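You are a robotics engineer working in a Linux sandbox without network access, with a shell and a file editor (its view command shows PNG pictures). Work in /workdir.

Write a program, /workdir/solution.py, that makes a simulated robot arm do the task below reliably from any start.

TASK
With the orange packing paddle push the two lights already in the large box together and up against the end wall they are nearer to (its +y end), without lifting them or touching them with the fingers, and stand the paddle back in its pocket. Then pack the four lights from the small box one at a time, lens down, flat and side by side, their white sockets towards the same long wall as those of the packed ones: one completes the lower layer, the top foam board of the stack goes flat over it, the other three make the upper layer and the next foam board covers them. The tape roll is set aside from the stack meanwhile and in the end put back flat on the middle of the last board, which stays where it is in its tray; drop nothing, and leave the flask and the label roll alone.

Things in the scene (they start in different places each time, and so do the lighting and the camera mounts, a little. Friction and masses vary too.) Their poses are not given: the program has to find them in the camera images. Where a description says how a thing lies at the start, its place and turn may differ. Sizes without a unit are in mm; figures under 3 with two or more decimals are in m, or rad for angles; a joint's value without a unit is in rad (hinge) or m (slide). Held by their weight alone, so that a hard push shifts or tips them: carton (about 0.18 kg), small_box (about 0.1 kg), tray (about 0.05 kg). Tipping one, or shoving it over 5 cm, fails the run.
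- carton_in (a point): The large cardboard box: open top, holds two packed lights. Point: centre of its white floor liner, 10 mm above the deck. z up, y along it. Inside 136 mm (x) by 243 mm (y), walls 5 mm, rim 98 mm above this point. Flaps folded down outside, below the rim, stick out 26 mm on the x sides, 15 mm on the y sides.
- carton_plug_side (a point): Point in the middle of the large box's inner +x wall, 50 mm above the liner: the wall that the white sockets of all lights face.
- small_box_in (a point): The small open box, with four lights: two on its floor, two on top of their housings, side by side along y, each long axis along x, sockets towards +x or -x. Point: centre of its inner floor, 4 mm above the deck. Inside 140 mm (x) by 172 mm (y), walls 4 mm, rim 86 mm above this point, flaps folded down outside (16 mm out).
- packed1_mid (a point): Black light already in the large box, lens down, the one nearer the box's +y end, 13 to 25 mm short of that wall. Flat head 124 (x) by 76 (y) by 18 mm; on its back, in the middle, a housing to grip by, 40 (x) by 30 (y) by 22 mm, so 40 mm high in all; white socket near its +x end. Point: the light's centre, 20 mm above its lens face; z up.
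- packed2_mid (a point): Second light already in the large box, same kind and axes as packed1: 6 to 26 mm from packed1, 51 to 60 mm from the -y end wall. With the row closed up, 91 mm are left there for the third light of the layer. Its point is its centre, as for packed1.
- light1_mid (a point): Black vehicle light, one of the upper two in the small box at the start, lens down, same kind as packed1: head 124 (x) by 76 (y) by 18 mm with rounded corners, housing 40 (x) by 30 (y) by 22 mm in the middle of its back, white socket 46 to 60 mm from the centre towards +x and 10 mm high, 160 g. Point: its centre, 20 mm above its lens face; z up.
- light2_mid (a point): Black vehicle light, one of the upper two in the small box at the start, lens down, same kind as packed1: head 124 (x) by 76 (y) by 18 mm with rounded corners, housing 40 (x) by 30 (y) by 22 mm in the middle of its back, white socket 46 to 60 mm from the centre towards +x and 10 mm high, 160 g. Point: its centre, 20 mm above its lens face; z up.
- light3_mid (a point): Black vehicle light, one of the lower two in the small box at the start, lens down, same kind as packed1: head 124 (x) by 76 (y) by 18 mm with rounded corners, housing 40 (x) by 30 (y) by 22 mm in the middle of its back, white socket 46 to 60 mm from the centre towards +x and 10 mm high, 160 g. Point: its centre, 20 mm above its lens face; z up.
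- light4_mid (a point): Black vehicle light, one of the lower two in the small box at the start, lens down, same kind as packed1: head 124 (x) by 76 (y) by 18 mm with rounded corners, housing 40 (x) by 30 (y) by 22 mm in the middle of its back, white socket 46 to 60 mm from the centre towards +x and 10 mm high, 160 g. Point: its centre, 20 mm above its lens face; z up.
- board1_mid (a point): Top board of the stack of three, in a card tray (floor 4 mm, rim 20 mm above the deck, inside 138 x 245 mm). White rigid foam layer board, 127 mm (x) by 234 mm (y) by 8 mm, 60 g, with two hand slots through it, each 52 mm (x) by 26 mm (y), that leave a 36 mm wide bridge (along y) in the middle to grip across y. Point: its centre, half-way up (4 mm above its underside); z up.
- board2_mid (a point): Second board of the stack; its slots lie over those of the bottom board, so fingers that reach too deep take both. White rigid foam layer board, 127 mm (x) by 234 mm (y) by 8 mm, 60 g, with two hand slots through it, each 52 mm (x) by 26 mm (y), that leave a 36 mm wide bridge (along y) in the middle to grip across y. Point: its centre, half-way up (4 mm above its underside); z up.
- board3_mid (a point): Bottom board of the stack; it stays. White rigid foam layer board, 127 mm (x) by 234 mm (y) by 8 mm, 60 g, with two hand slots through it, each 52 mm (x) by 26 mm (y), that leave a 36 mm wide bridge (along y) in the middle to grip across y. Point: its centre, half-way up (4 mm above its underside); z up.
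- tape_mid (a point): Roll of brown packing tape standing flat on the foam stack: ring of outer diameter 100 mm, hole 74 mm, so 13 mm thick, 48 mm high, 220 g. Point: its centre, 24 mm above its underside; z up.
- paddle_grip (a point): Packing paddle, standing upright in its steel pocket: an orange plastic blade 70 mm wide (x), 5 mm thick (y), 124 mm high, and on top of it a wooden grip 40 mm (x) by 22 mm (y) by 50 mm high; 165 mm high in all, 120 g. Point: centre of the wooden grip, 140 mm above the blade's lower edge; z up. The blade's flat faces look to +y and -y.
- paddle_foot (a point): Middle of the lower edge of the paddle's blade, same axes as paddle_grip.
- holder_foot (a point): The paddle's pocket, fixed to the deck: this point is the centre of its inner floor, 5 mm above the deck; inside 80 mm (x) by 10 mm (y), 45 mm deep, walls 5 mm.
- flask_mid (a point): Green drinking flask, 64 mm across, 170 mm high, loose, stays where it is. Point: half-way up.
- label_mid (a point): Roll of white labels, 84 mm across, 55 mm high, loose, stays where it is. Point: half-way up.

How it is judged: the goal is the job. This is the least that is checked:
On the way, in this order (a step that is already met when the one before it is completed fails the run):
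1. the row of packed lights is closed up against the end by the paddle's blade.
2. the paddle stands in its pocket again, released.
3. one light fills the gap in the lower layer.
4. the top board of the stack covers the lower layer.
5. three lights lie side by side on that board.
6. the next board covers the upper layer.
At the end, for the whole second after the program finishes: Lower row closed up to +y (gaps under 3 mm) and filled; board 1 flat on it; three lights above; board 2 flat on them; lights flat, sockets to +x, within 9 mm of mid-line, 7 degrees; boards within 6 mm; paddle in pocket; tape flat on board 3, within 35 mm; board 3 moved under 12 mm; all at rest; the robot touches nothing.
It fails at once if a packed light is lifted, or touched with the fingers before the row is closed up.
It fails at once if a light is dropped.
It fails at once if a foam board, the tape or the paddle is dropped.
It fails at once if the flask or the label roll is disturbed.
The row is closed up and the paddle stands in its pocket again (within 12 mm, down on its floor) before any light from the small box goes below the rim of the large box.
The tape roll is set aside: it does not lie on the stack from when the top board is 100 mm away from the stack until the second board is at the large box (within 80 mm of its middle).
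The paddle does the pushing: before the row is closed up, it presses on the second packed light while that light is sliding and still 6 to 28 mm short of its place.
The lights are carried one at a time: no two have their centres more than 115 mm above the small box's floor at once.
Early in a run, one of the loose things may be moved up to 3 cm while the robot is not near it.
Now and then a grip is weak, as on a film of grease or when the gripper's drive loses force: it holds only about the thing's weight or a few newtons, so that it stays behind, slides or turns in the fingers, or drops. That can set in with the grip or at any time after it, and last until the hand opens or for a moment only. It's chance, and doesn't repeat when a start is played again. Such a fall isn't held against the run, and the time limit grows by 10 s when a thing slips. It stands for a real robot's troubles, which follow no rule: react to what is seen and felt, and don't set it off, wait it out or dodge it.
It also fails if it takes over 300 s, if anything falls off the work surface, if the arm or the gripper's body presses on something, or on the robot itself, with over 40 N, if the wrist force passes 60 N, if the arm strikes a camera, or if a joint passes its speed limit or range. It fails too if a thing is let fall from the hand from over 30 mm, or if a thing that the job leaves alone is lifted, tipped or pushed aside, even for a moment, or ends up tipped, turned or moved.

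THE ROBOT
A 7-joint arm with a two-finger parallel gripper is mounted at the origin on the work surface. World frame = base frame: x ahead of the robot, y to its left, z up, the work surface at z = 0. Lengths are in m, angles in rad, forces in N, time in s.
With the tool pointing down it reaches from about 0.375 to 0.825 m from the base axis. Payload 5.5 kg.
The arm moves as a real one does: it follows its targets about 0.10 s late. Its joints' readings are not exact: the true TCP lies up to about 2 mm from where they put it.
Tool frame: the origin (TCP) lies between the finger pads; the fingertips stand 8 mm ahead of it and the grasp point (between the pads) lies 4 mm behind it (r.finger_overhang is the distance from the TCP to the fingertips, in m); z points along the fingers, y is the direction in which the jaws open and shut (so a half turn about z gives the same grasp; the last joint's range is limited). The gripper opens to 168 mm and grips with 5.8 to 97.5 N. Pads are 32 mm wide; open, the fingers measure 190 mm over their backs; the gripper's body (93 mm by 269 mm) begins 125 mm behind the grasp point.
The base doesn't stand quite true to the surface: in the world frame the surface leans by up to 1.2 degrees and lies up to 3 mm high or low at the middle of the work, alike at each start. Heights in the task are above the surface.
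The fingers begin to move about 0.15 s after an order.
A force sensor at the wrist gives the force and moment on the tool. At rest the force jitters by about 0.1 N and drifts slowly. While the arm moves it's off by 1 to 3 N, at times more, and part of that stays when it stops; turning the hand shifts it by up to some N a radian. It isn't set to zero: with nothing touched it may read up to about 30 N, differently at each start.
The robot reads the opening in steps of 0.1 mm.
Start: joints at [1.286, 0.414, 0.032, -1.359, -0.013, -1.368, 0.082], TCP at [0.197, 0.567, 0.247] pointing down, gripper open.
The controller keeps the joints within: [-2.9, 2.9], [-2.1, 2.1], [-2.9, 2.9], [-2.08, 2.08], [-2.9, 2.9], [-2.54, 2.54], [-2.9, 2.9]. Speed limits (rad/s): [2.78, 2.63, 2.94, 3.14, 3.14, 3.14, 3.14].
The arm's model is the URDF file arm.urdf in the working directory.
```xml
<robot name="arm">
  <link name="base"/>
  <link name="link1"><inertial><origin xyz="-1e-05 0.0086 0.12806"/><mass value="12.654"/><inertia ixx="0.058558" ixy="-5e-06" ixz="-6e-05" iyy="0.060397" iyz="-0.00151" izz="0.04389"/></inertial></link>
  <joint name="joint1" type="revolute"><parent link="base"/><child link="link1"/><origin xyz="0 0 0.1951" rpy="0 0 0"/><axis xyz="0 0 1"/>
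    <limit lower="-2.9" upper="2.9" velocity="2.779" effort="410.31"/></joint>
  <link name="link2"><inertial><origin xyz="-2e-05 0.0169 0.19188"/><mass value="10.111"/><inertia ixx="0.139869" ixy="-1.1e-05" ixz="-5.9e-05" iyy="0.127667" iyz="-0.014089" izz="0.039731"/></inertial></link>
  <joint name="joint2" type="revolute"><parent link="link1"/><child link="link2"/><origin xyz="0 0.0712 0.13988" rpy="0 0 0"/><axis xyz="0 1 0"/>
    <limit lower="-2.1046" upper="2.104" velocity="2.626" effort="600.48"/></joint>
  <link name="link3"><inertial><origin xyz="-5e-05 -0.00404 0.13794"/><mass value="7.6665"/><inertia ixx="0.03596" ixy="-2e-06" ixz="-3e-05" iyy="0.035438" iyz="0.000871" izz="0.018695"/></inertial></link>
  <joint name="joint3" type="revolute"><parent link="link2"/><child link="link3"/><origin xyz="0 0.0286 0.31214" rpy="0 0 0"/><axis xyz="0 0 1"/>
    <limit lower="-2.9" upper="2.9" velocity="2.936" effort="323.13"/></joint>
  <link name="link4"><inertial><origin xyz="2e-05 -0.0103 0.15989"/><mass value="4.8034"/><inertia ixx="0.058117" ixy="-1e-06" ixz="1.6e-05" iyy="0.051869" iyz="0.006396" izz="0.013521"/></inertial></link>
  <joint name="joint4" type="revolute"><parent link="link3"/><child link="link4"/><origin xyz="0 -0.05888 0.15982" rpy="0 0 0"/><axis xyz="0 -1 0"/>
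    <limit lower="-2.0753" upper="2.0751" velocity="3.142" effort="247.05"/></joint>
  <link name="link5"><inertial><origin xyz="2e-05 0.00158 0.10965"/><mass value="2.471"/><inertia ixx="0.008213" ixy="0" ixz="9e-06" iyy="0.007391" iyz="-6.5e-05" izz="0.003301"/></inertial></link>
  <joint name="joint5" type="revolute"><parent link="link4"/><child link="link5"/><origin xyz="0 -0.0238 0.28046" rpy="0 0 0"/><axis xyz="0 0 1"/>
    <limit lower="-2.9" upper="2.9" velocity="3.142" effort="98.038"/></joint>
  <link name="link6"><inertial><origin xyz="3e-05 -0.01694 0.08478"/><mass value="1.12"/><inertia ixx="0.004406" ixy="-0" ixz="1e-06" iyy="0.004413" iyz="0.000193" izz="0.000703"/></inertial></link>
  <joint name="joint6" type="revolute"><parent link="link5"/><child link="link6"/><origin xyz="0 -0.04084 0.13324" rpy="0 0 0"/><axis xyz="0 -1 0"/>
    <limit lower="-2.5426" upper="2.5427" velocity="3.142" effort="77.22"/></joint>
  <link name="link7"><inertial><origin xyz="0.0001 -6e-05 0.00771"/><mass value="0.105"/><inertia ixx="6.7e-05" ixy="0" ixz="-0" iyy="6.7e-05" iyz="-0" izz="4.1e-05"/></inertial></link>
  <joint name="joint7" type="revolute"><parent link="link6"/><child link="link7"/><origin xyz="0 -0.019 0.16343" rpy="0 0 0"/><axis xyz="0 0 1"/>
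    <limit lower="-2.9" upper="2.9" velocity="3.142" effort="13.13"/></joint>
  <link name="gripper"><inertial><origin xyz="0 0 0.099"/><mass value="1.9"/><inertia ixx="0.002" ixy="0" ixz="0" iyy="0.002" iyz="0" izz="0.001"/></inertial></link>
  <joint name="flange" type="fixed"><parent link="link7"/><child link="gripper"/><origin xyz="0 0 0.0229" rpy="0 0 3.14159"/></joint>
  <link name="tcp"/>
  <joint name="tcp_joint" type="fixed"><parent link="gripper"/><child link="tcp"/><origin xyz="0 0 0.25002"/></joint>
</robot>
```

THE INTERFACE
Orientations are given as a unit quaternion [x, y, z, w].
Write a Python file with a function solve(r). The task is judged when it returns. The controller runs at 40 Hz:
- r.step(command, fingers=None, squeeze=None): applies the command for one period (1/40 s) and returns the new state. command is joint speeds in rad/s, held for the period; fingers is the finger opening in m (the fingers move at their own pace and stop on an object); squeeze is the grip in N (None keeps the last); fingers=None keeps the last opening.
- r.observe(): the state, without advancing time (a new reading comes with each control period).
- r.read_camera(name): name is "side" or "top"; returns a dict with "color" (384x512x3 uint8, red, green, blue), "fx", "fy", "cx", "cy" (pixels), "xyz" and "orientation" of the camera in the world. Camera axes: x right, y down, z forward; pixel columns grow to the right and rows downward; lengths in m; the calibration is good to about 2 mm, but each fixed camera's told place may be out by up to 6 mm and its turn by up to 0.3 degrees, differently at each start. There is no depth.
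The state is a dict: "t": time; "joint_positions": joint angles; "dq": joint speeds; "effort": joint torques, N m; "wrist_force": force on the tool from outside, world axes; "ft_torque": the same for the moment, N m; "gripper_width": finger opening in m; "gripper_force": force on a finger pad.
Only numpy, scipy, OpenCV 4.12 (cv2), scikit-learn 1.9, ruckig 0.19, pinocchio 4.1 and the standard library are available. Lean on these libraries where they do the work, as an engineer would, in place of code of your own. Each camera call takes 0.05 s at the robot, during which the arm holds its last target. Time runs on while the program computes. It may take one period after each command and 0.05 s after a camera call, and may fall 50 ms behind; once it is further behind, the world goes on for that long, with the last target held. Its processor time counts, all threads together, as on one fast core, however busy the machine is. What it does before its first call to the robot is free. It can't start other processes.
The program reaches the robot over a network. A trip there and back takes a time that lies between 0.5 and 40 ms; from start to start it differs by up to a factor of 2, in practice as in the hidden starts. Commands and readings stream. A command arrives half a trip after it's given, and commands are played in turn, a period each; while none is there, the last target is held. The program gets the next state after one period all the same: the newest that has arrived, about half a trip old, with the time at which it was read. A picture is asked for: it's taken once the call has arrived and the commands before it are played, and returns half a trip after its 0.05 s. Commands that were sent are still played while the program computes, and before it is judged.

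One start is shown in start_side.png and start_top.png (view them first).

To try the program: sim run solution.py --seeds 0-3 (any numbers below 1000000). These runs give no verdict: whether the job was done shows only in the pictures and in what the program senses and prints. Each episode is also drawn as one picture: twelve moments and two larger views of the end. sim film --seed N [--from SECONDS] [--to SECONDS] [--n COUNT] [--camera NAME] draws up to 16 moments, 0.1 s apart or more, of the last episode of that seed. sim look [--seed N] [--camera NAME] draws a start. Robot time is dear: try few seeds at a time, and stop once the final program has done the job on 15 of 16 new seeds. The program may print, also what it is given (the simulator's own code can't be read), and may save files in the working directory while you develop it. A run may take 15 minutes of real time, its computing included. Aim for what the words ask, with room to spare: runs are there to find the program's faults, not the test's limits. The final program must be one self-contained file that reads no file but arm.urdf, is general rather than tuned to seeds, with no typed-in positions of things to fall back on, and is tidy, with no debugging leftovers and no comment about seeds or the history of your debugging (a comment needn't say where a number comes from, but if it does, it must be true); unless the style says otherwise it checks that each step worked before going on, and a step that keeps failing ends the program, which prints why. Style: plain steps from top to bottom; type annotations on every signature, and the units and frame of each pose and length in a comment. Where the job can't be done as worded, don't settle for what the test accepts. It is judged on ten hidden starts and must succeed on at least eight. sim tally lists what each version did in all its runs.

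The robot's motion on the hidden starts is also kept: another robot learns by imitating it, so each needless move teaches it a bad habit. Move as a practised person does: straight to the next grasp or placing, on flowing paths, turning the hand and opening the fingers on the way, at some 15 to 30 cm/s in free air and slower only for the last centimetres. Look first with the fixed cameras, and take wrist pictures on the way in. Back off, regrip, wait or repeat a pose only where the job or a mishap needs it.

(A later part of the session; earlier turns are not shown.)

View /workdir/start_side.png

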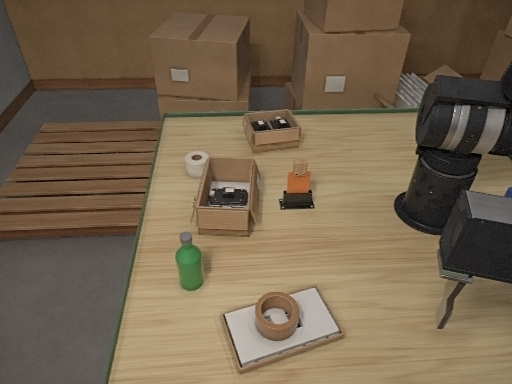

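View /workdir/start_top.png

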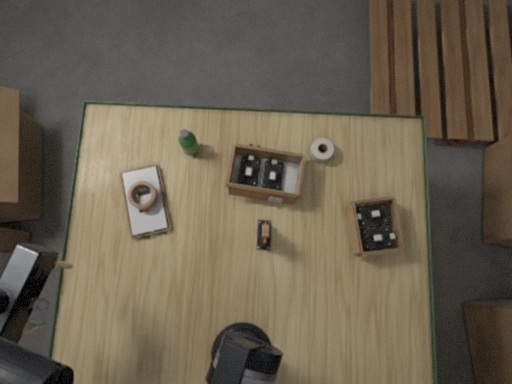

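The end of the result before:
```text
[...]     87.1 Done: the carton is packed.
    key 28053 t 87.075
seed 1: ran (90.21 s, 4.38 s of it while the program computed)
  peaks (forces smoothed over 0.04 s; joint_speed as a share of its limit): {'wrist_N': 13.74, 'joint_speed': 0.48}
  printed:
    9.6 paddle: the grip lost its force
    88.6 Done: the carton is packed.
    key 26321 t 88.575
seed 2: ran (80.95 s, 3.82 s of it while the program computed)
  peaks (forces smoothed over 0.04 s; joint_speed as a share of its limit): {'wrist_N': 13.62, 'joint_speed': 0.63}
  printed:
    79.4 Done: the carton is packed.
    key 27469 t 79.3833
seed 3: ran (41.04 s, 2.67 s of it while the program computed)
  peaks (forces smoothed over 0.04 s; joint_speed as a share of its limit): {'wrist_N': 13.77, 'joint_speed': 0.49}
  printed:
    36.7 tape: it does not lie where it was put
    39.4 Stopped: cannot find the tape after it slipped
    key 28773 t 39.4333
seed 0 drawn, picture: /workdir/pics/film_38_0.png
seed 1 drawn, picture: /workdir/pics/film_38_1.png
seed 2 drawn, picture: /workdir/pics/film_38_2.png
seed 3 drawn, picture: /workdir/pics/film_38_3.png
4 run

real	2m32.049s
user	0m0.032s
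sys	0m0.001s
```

```bash
cd /workdir; grep -v "pair\|expect" dev/runs/28053.txt | cut -c1-330; echo; grep -v "pair\|expect" dev/runs/28773.txt | tail -22| cut -c1-330
```

View /workdir/pics/film_38_0.png

View /workdir/pics/film_38_3.png

```text
  0.00 spots [0.66 0.65 0.85 0.85 0.38 0.38]
  0.00 boxes [0.71 0.71 0.85 0.72]
  0.00 locate carton {'top': [1.02, 0.93, 0.94], 'side': [0.98, 0.13, 1.03]} nan [640.3  56.1   0.   -6.7] [('packed light', nan, [-2.9, 65.9, 10.0, 0.2]), ('packed light', nan, [-1.8, -26.4, 10.0, -0.2])]
  0.00 locate small box {'top': [1.03, 1.07, 1.02], 'side': [0.88, 0.58, 0.57]} nan [ 486.4 -223.1    0.   -84.8] [('light', nan, [0.3, 40.8, 44.0, 0.5]), ('light', nan, [-4.4, -43.9, 44.0, 178.9])]
  0.00 locate tray {'top': [1.03, 0.75, 0.79], 'side': [1.06, 0.76, 0.87]} nan [576.5 403.4   0.   85.7] [('board', nan, [0.9, -1.1, 20.0, 1.1]), ('tape', nan, [-4.4, -26.6, 28.0, -69.9])]
  0.00 locate pocket {'top': [1.11, 1.04], 'side': [2.08, 0.76]} nan [425.  -16.9   0.    6. ] [('paddle', nan, [0.1, 0.9, 5.0, -0.1])]
  0.00 hand side [-0.9 -1.6  0.  -0.1] [0.4 0.4 0.2] 0.21 0.69
  0.00 calib [-1.61  0.73 -1.69  0.01  0.11  0.1   1.47  2.5   0.91 -0.14 -0.12 -0.08] [ 5.9 -1.3]
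  4.87 hand top [ 3.5  1.7  0.  -0. ] [0.6 0.5 0.3] 0.38 0.71
  4.87 hand side [ 0.2 -1.5  0.  -0. ] [0.7 1.4 0.5] 0.87 0.78
  4.87 calib [-5.99 -1.16 -1.28  0.04  0.03  0.09  0.58  1.73 -1.58 -0.23 -0.04 -0.11] [2. 1.]
  4.87 correct [-2.4 -1.3 -0.  -0. ]
  5.51 locate carton {'top': [0.68, 0.8, 0.67], 'side': [0.98, 0.12, 1.02]} 0.86 [631.5  56.2   0.   -6.6] [('packed light', 0.97, [-1.7, 66.2, 10.0, 0.5]), ('packed light', 0.97, [-0.2, -25.4, 10.0, -0.1])]
  5.73 grip paddle 22.0 21.9 [  -0.2   -0.5 -128.1   -0.1] [ 0.4 -0.1 -0.8]
 10.71 hand top [0.4 0.8 0.  0.1] [0.5 0.4 0.3] 0.43 0.86
 10.71 hand side [-2.7 -0.4  0.  -0.4] [0.6 1.3 0.4] 0.78 0.71
 10.71 calib [-7.52 -2.41 -1.83  0.09 -0.04  0.06  2.17  2.28 -1.09 -0.22  0.02 -0.13] [-0.7  0. ]
 10.71 locate carton {'top': [0.18, 0.0, 0.0], 'side': [0.9, 0.0, 0.79]} 0.45 [633.7  60.6   0.   -6.5] [('packed light', nan, [-1.6, 83.6, 10.0, 0.0]), ('packed light', 0.85, [-0.9, 7.1, 10.0, -0.3])]
 14.80 land paddle True -0.0 [-1.2  0.5 16.9] False
 14.95 locate carton {'top': [0.68, 0.83, 0.73], 'side': [0.98, 0.0, 0.8]} 0.86 [632.1  59.5   0.   -6.3] [('packed light', 0.89, [-1.3, 83.0, 10.0, 0.6]), ('packed light', 0.97, [0.4, 7.8, 10.0, -0.2])]
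 14.95 locate flask {'top': [1.09], 'side': [1.03]} 0.81 [ 735.1 -227.7    0.    10.9] []
 14.95 locate small box {'top': [0.77, 0.73, 0.75], 'side': [0.75, 0.61, 0.5]} 0.91 [ 479.8 -222.1    0.   -84.9] [('light', 0.95, [0.8, 40.8, 44.0, 0.6]), ('light', 0.93, [-4.0, -43.7, 44.0, 179.9])]
 18.33 hand side [-0.1 -0.6  0.   0.3] [0.8 1.7 0.6] 0.98 0
 18.33 calib [-7.55 -2.56 -1.94  0.1  -0.04  0.07  2.15  2.25 -1.05 -0.22  0.02 -0.13] [-0.  -0.1]
 18.33 locate carton {'top': [1.02, 0.9, 0.94], 'side': [0.97, 0.0, 0.8]} 0.84 [633.8  59.7   0.   -6.5] [('packed light', 0.91, [-3.3, 82.7, 10.0, 0.9]), ('packed light', 0.95, [-1.3, 7.6, 10.0, -0.0])]
 18.59 grip light 29.9 16.0 [ -0.3  -0.4 -22.9  -0. ] [ 0.1 -0.1  1.4]
 22.27 land light True 3.2 [-0.1 -0.   0.2] False
 22.42 PRINT light: it did not land as it should
 22.89 PRINT light: the hand met something
 25.92 locate carton {'top': [1.02], 'side': [0.98]} 0.75 [633.8  59.7   0.   -6.6] []
 25.92 locate small box {'top': [0.84], 'side': [0.88]} 0.91 [ 479.1 -221.8    0.   -84.6] []
 25.92 locate tray {'top': [1.04], 'side': [1.05]} 0.84 [566.6 403.8   0.   86. ] []
 25.92 spots [0.71 0.68 0.62 0.8  0.84 0.38 0.58 0.38 0.38]
 25.92 trial [ 513. -212.   44.  -84.] 0.78 -84
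 25.92 trial [626. -10.  10.  -7.] 0.94 502
 25.92 trial [ 432. -222.   84.  276.] 0.88 -146
 25.92 trial [ 513. -209.   44.  276.] 0.91 -70
 25.92 trial [629.  -8.  10.  -6.] 0.92 496
 25.92 trial [618.  60.  50. 270.] 0.71 89
 25.92 trial [627. 142.  50.  90.] 0.76 -127
 25.92 trial [ 513. -257.   44.   90.] 0.64 -185
 25.92 height [0.01] 513 0.01 513 [513, 473, 434, 392, 356, 311, 277, 245, 207, 164, 122, 79, 31, -2, -33, -57, -97, -186, -203, -212, -233, -250, -267]
 25.92 found [627.1  -9.2  10.   -5.7] 0.9489465355873108 True
 25.92 locate tray {'top': [1.04, 0.74, 0.79], 'side': [1.05, 0.73, 0.87]} 0.85 [567.6 403.3   0.   86.4] [('board', 0.82, [1.3, 0.1, 20.0, 0.5]), ('tape', 0.74, [-3.3, -25.8, 28.0, -65.4])]
 25.92 locate flask {'top': [1.08], 'side': [1.03]} 0.81 [ 735.5 -227.4    0.    14.6] []
 25.92 locate label roll {'top': [1.09], 'side': [1.05]} 0.85 [794.2 328.9   0.  -11. ] []
 31.07 hand top [-1.2  3.2  0.   0.3] [0.5 0.5 0.2] 0.55 0.9
 31.07 hand side [ 0.3 -0.2  0.   0.3] [0.5 0.6 0.2] 0.91 0
 31.07 calib [-5.18 -2.69 -4.54  0.12  0.02 -0.    1.55  1.95 -0.94 -0.21 -0.03 -0.12] [0.1 0.2]
 31.22 grip tape 99.2 16.0 [   0.9   -0.   -24.4 -180. ] [ 0.6 -0.3 -0.1]
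 33.69 land tape True 0.4 [-2.1 -0.4 13.1] False
 33.84 locate tray {'top': [0.39, 0.39], 'side': [1.02, 0.96]} 0.91 [568.3 403.    0.   86.6] [('board', 0.86, [0.9, 0.3, 20.0, 0.4])]
 36.52 hand top [-0.9  2.8  0.   0. ] [0.5 0.5 0.2] 0.58 0
 36.52 hand side [ 0.1 -0.4  0.   0.2] [0.5 0.6 0.2] 0.9 0
 36.52 calib [-3.12 -2.6  -9.04  0.12  0.05 -0.02  0.85  1.85 -0.78 -0.19 -0.08 -0.1 ] [-0.1  0.1]
 36.52 locate tape {'top': [0.71], 'side': [0.0]} 0.49 [ 449.4  226.9    0.  -260.5] []
 36.52 locate carton {'top': [1.02, 0.88, 0.92, 0.94], 'side': [0.45, 0.0, 0.66, 0.67]} 0.87 [633.9  59.3   0.   -6.6] [('packed light', 0.91, [-3.5, 82.7, 10.0, 0.6]), ('packed light', 0.96, [-1.3, 7.1, 10.0, -0.0]), ('light', 0.96, [1.4, -68.7, 10.0, 0.4])]
 36.85 grip board 35.8 16.0 [  1.8   0.4  -2.4 180. ] [-0.2  0.1  0.2]
 40.67 land board True 0.4 [-1.6  0.4  6.9] False
 40.83 way ['top'] [0.88 0.66]
 40.83 locate small box {'top': [1.03, 1.04, 1.04], 'side': [0.79, 0.6, 0.18]} 0.91 [ 480.2 -221.8    0.   -85. ] [('light', 0.89, [-4.4, -43.4, 44.0, 179.3]), ('light', 0.89, [-4.2, 40.6, 4.0, 0.3])]
 44.31 hand side [0.6 1.  0.  0.2] [0.8 1.7 0.6] 0.98 0
 44.31 calib [-3.07 -2.36 -8.65  0.11  0.06 -0.04  1.09  1.9  -0.87 -0.2  -0.07 -0.12] [0.1 0.1]
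 44.31 locate carton {'top': [1.02, 0.91], 'side': [0.98, 0.71]} 0.8 [632.5  57.8   0.   -6.6] [('board', 0.8, [3.0, 3.6, 50.0, 180.0])]
 44.58 grip light 29.9 16.0 [  0.4   0.4 -22.9   0. ] [-0.2  0.  -0.2]
 45.33 PRINT light: it slipped out of the fingers
 48.08 locate carton {'top': [0.75], 'side': [0.97]} 0.85 [632.9  58.1   0.   -6.7] []
 48.08 locate small box {'top': [1.03], 'side': [0.2]} 0.89 [ 480.1 -222.8    0.   -84.2] []
 48.08 locate tray {'top': [0.11], 'side': [1.02]} 0.89 [567.4 406.2   0.   86.5] []
 48.08 spots [ 0.79  0.78  0.39  0.25  0.49 -1.   -1.   -1.    0.5 ]
 48.08 trial [ 433. -217.   44.   94.] 0.85 15
 48.08 trial [631. 125.  58. -18.] 0.28 -556
 48.08 trial [ 434. -218.   44.   96.] 0.9 13
 48.08 trial [ 513. -209.   44.  276.] 0.89 -67
 48.08 trial [198. 280.   0. 330.] -1.0 -1116
 48.08 trial [202. 167.   0. 139.] 0.8 -868
 48.08 trial [ 513. -257.   44.   90.] 0.53 -158
 48.08 trial [ 480. -252.    4.  341.] 0.26 -66
 48.08 height [0.004, 0.0441] 15 0.05900000000000001 17 [9, 11, 11, 12, 12, 13, 14, 15, 15, 16, 16, 17, 16, 16, -16, -19, -20, -22, -24, -26, -29, -32, -34, -35, -38]
 48.08 found [ 432.4 -219.3   44.1   94.1] 0.915310263633728 True
 51.98 hand side [0.2 0.6 0.  0.4] [0.8 1.7 0.6] 0.98 0
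 51.98 calib [-3.06 -2.25 -8.49  0.1   0.07 -0.04  1.18  1.93 -0.91 -0.21 -0.06 -0.12] [0.1 0.1]
 51.98 locate carton {'top': [1.02, 0.91], 'side': [0.98, 0.7]} 0.8 [632.7  57.6   0.   -6.6] [('board', 0.79, [2.8, 3.9, 50.0, 180.0])]
 52.23 grip light 29.9 16.0 [  0.2   0.5 -22.8  -0. ] [-0.2 -0.2 -0.3]
 56.05 land light True 0.4 [-0.4 -0.7  4.4] False
 56.20 way ['top'] [0.9  0.67]
 56.20 locate small box {'top': [1.03, 1.01, 0.95], 'side': [0.84, 0.18, 0.18]} 0.9 [ 477.3 -222.5    0.   -85.9] [('light', 0.92, [-4.9, 40.8, 4.0, 0.1]), ('light', 0.9, [-2.8, -42.9, 4.0, 178.7])]
 59.88 hand side [-0.2 -0.6  0.   0.3] [0.8 1.6 0.6] 0.98 0
 59.88 calib [-3.06 -2.35 -8.62  0.11  0.06 -0.04  1.13  1.91 -0.88 -0.2  -0.06 -0.12] [-0. -0.]
 59.88 locate carton {'top': [1.02, 0.6, 1.03], 'side': [0.98, 0.52, 0.48]} 0.87 [633.5  57.9   0.   -7. ] [('board', 0.9, [1.8, 3.7, 50.0, -179.3]), ('light', 0.89, [-4.5, 82.5, 58.0, 0.6])]
 60.14 grip light 29.9 16.0 [ -0.2  -0.4 -22.8  -0. ] [0.8 0.1 1.5]
 63.77 land light True 0.3 [-1.3 -0.8  7.4] False
 63.92 locate small box {'top': [1.03, 0.97], 'side': [0.78, 0.2]} 0.73 [ 477.4 -222.5    0.   -86. ] [('light', 0.91, [-2.5, -43.0, 4.0, 178.8])]
 67.52 hand side [-0.2  0.3  0.   0.6] [0.8 1.7 0.6] 0.98 0
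 67.52 calib [-3.09 -2.32 -8.63  0.1   0.06 -0.03  1.08  1.94 -0.89 -0.2  -0.06 -0.11] [-0.  0.]
 67.52 locate carton {'top': [1.02, 1.03, 0.98], 'side': [0.98, 0.86, 0.47]} 0.9 [633.5  58.2   0.   -6.9] [('light', 0.93, [1.9, 6.7, 58.0, 0.0]), ('light', 0.95, [-4.4, 82.2, 58.0, 0.3])]
 67.88 grip light 29.9 16.0 [  0.    0.6 -22.9  -0. ] [0.4 0.4 1. ]
 71.66 land light True 0.3 [-1.5  0.9 10.2] False
 71.81 locate tray {'top': [0.9, 0.88], 'side': [1.02, 0.96]} 0.9 [567.1 402.1   0.   86.4] [('board', 0.92, [3.2, -3.8, 12.0, -0.1])]
 75.29 hand top [-1.1  1.4  0.  -0.1] [0.5 0.5 0.2] 0.57 0
 75.29 hand side [ 0.1 -0.6  0.   0.3] [0.5 0.6 0.2] 0.9 0
 75.29 calib [-2.51 -1.93 -9.8   0.09  0.07 -0.06  1.02  2.05 -0.92 -0.21 -0.07 -0.11] [-0.1  0.2]
 75.29 locate carton {'top': [1.02, 1.03, 1.03, 0.97], 'side': [0.45, 0.68, 0.51, 0.39]} 0.85 [633.2  58.8   0.   -6.6] [('light', 0.91, [2.8, 5.7, 58.0, -0.2]), ('light', 0.86, [-4.0, -72.4, 58.0, -0.1]), ('light', 0.94, [-3.7, 81.8, 58.0, -0.4])]
 75.80 grip board 35.8 16.0 [   0.6   -0.1   -2.4 -180. ] [-0.  -0.1  0.3]
 79.10 land board True 0.4 [-1.8 -0.2  9.4] False
 79.25 locate tape {'top': [0.1], 'side': [0.95]} 0.55 [ 448.7  229.9    0.  -258.2] []
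 82.36 hand top [-0.9  2.1  0.  -0. ] [0.5 0.5 0.2] 0.54 0
 82.36 hand side [-0.2 -0.1  0.   0.3] [0.6 0.8 0.3] 0.94 0
 82.36 calib [ -1.92  -2.27 -10.68   0.1    0.08  -0.03   0.7    2.04  -0.8   -0.2   -0.09  -0.1 ] [-0.2  0. ]
 82.36 locate carton {'top': [1.01, 0.98], 'side': [0.8, 0.86]} 0.89 [634.1  59.1   0.   -6.8] [('board', 0.87, [0.5, 1.1, 98.0, -179.9])]
 82.36 locate tray {'top': [0.39, 0.37], 'side': [1.02, 0.93]} 0.9 [567.9 401.6   0.   86.5] [('board', 0.88, [0.9, 1.1, 4.0, 0.4])]
 82.95 grip tape 99.2 16.0 [  0.4  -0.2 -24.4 180. ] [0.4 0.1 0.7]
 85.55 land tape True 0.3 [-1.7 -0.6  8. ] False
 87.08 locate tray {'top': [0.7, 0.58, 0.46], 'side': [1.02, 0.71, 0.86]} 0.88 [568.  402.7   0.   86.7] [('board', 0.76, [-2.4, 0.7, 4.0, 0.2]), ('tape', 0.72, [-2.6, -1.1, 12.0, 0.1])]
 87.08 PRINT Done: the carton is packed.

 27.71 calib [-2.97 -3.73 -1.92  0.37 -0.   -0.03 -2.61 -3.04 -1.75  0.16  0.02  0.06] [-0.2  0.5]
 27.71 locate carton {'top': [1.01, 0.95, 0.94, 0.96], 'side': [0.68, 0.0, 0.4, 0.74]} 0.85 [604.8  72.1   0.    1.4] [('packed light', 0.84, [1.1, 83.2, 10.0, 0.6]), ('packed light', 0.83, [-1.6, 7.1, 10.0, 0.7]), ('light', 0.82, [-0.2, -68.7, 10.0, 0.3])]
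 28.13 grip tape 98.4 16.0 [   0.6   -0.2  -24.5 -180. ] [ 0.  -0.3  0.9]
 32.31 land tape True 0.5 [-3.2  1.5 15.7] False
 32.46 locate tray {'top': [0.98, 0.95], 'side': [1.02, 0.97]} 0.91 [434.4 361.3   0.   96.9] [('board', 0.91, [1.8, -2.4, 20.0, 0.1])]
 36.27 hand top [-0.1  3.   0.   0. ] [0.5 0.5 0.2] 0.65 0
 36.27 hand side [-1.8 -0.2  0.   0.2] [0.5 0.7 0.3] 0.92 0
 36.27 calib [-3.15 -1.46 -7.1   0.24 -0.07  0.01 -1.98 -2.78 -1.06  0.18  0.01  0.07] [0.3 1.7]
 36.27 JUMP tape [-7.2 -7.3  0.   0. ]
 36.27 locate tape {'top': [0.69], 'side': [0.89]} 0.36 [ 438.9 -149.1    0.  -286.2] []
 36.27 locate carton {'top': [1.01, 0.94, 0.93, 0.99], 'side': [0.81, 0.0, 0.67, 0.83]} 0.85 [605.2  71.3   0.    1.3] [('packed light', 0.85, [1.0, 83.0, 10.0, 0.5]), ('packed light', 0.84, [-1.4, 7.2, 10.0, 0.4]), ('light', 0.83, [-0.0, -68.5, 10.0, 0.2])]
 36.68 grip board 35.8 16.0 [  2.5  -0.1  -2.4 180. ] [ 0.  -0.1  2.8]
 36.71 PRINT tape: it does not lie where it was put
 39.43 locate carton {'top': [0.02], 'side': [0.96]} 0.75 [605.3  72.5   0.    1.4] []
 39.43 locate small box {'top': [1.03], 'side': [0.15]} 0.85 [ 481.6 -466.     0.   -98.1] []
 39.43 locate tray {'top': [1.04], 'side': [1.02]} 0.91 [434.9 359.5   0.   97. ] []
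 39.43 trial [ 435. -153.    0. -298.] 0.39 193
 39.43 trial [ 436. -152.    0.   91.] 0.38 200
 39.43 trial [ 436. -151.    0.    0.] 0.36 196
 39.43 trial [ 576. -522.    0.   -6.] 0.28 -68
 39.43 trial [ 496. -562.    4.   -6.] 0.37 44
 39.43 PRINT Stopped: cannot find the tape after it slipped
```

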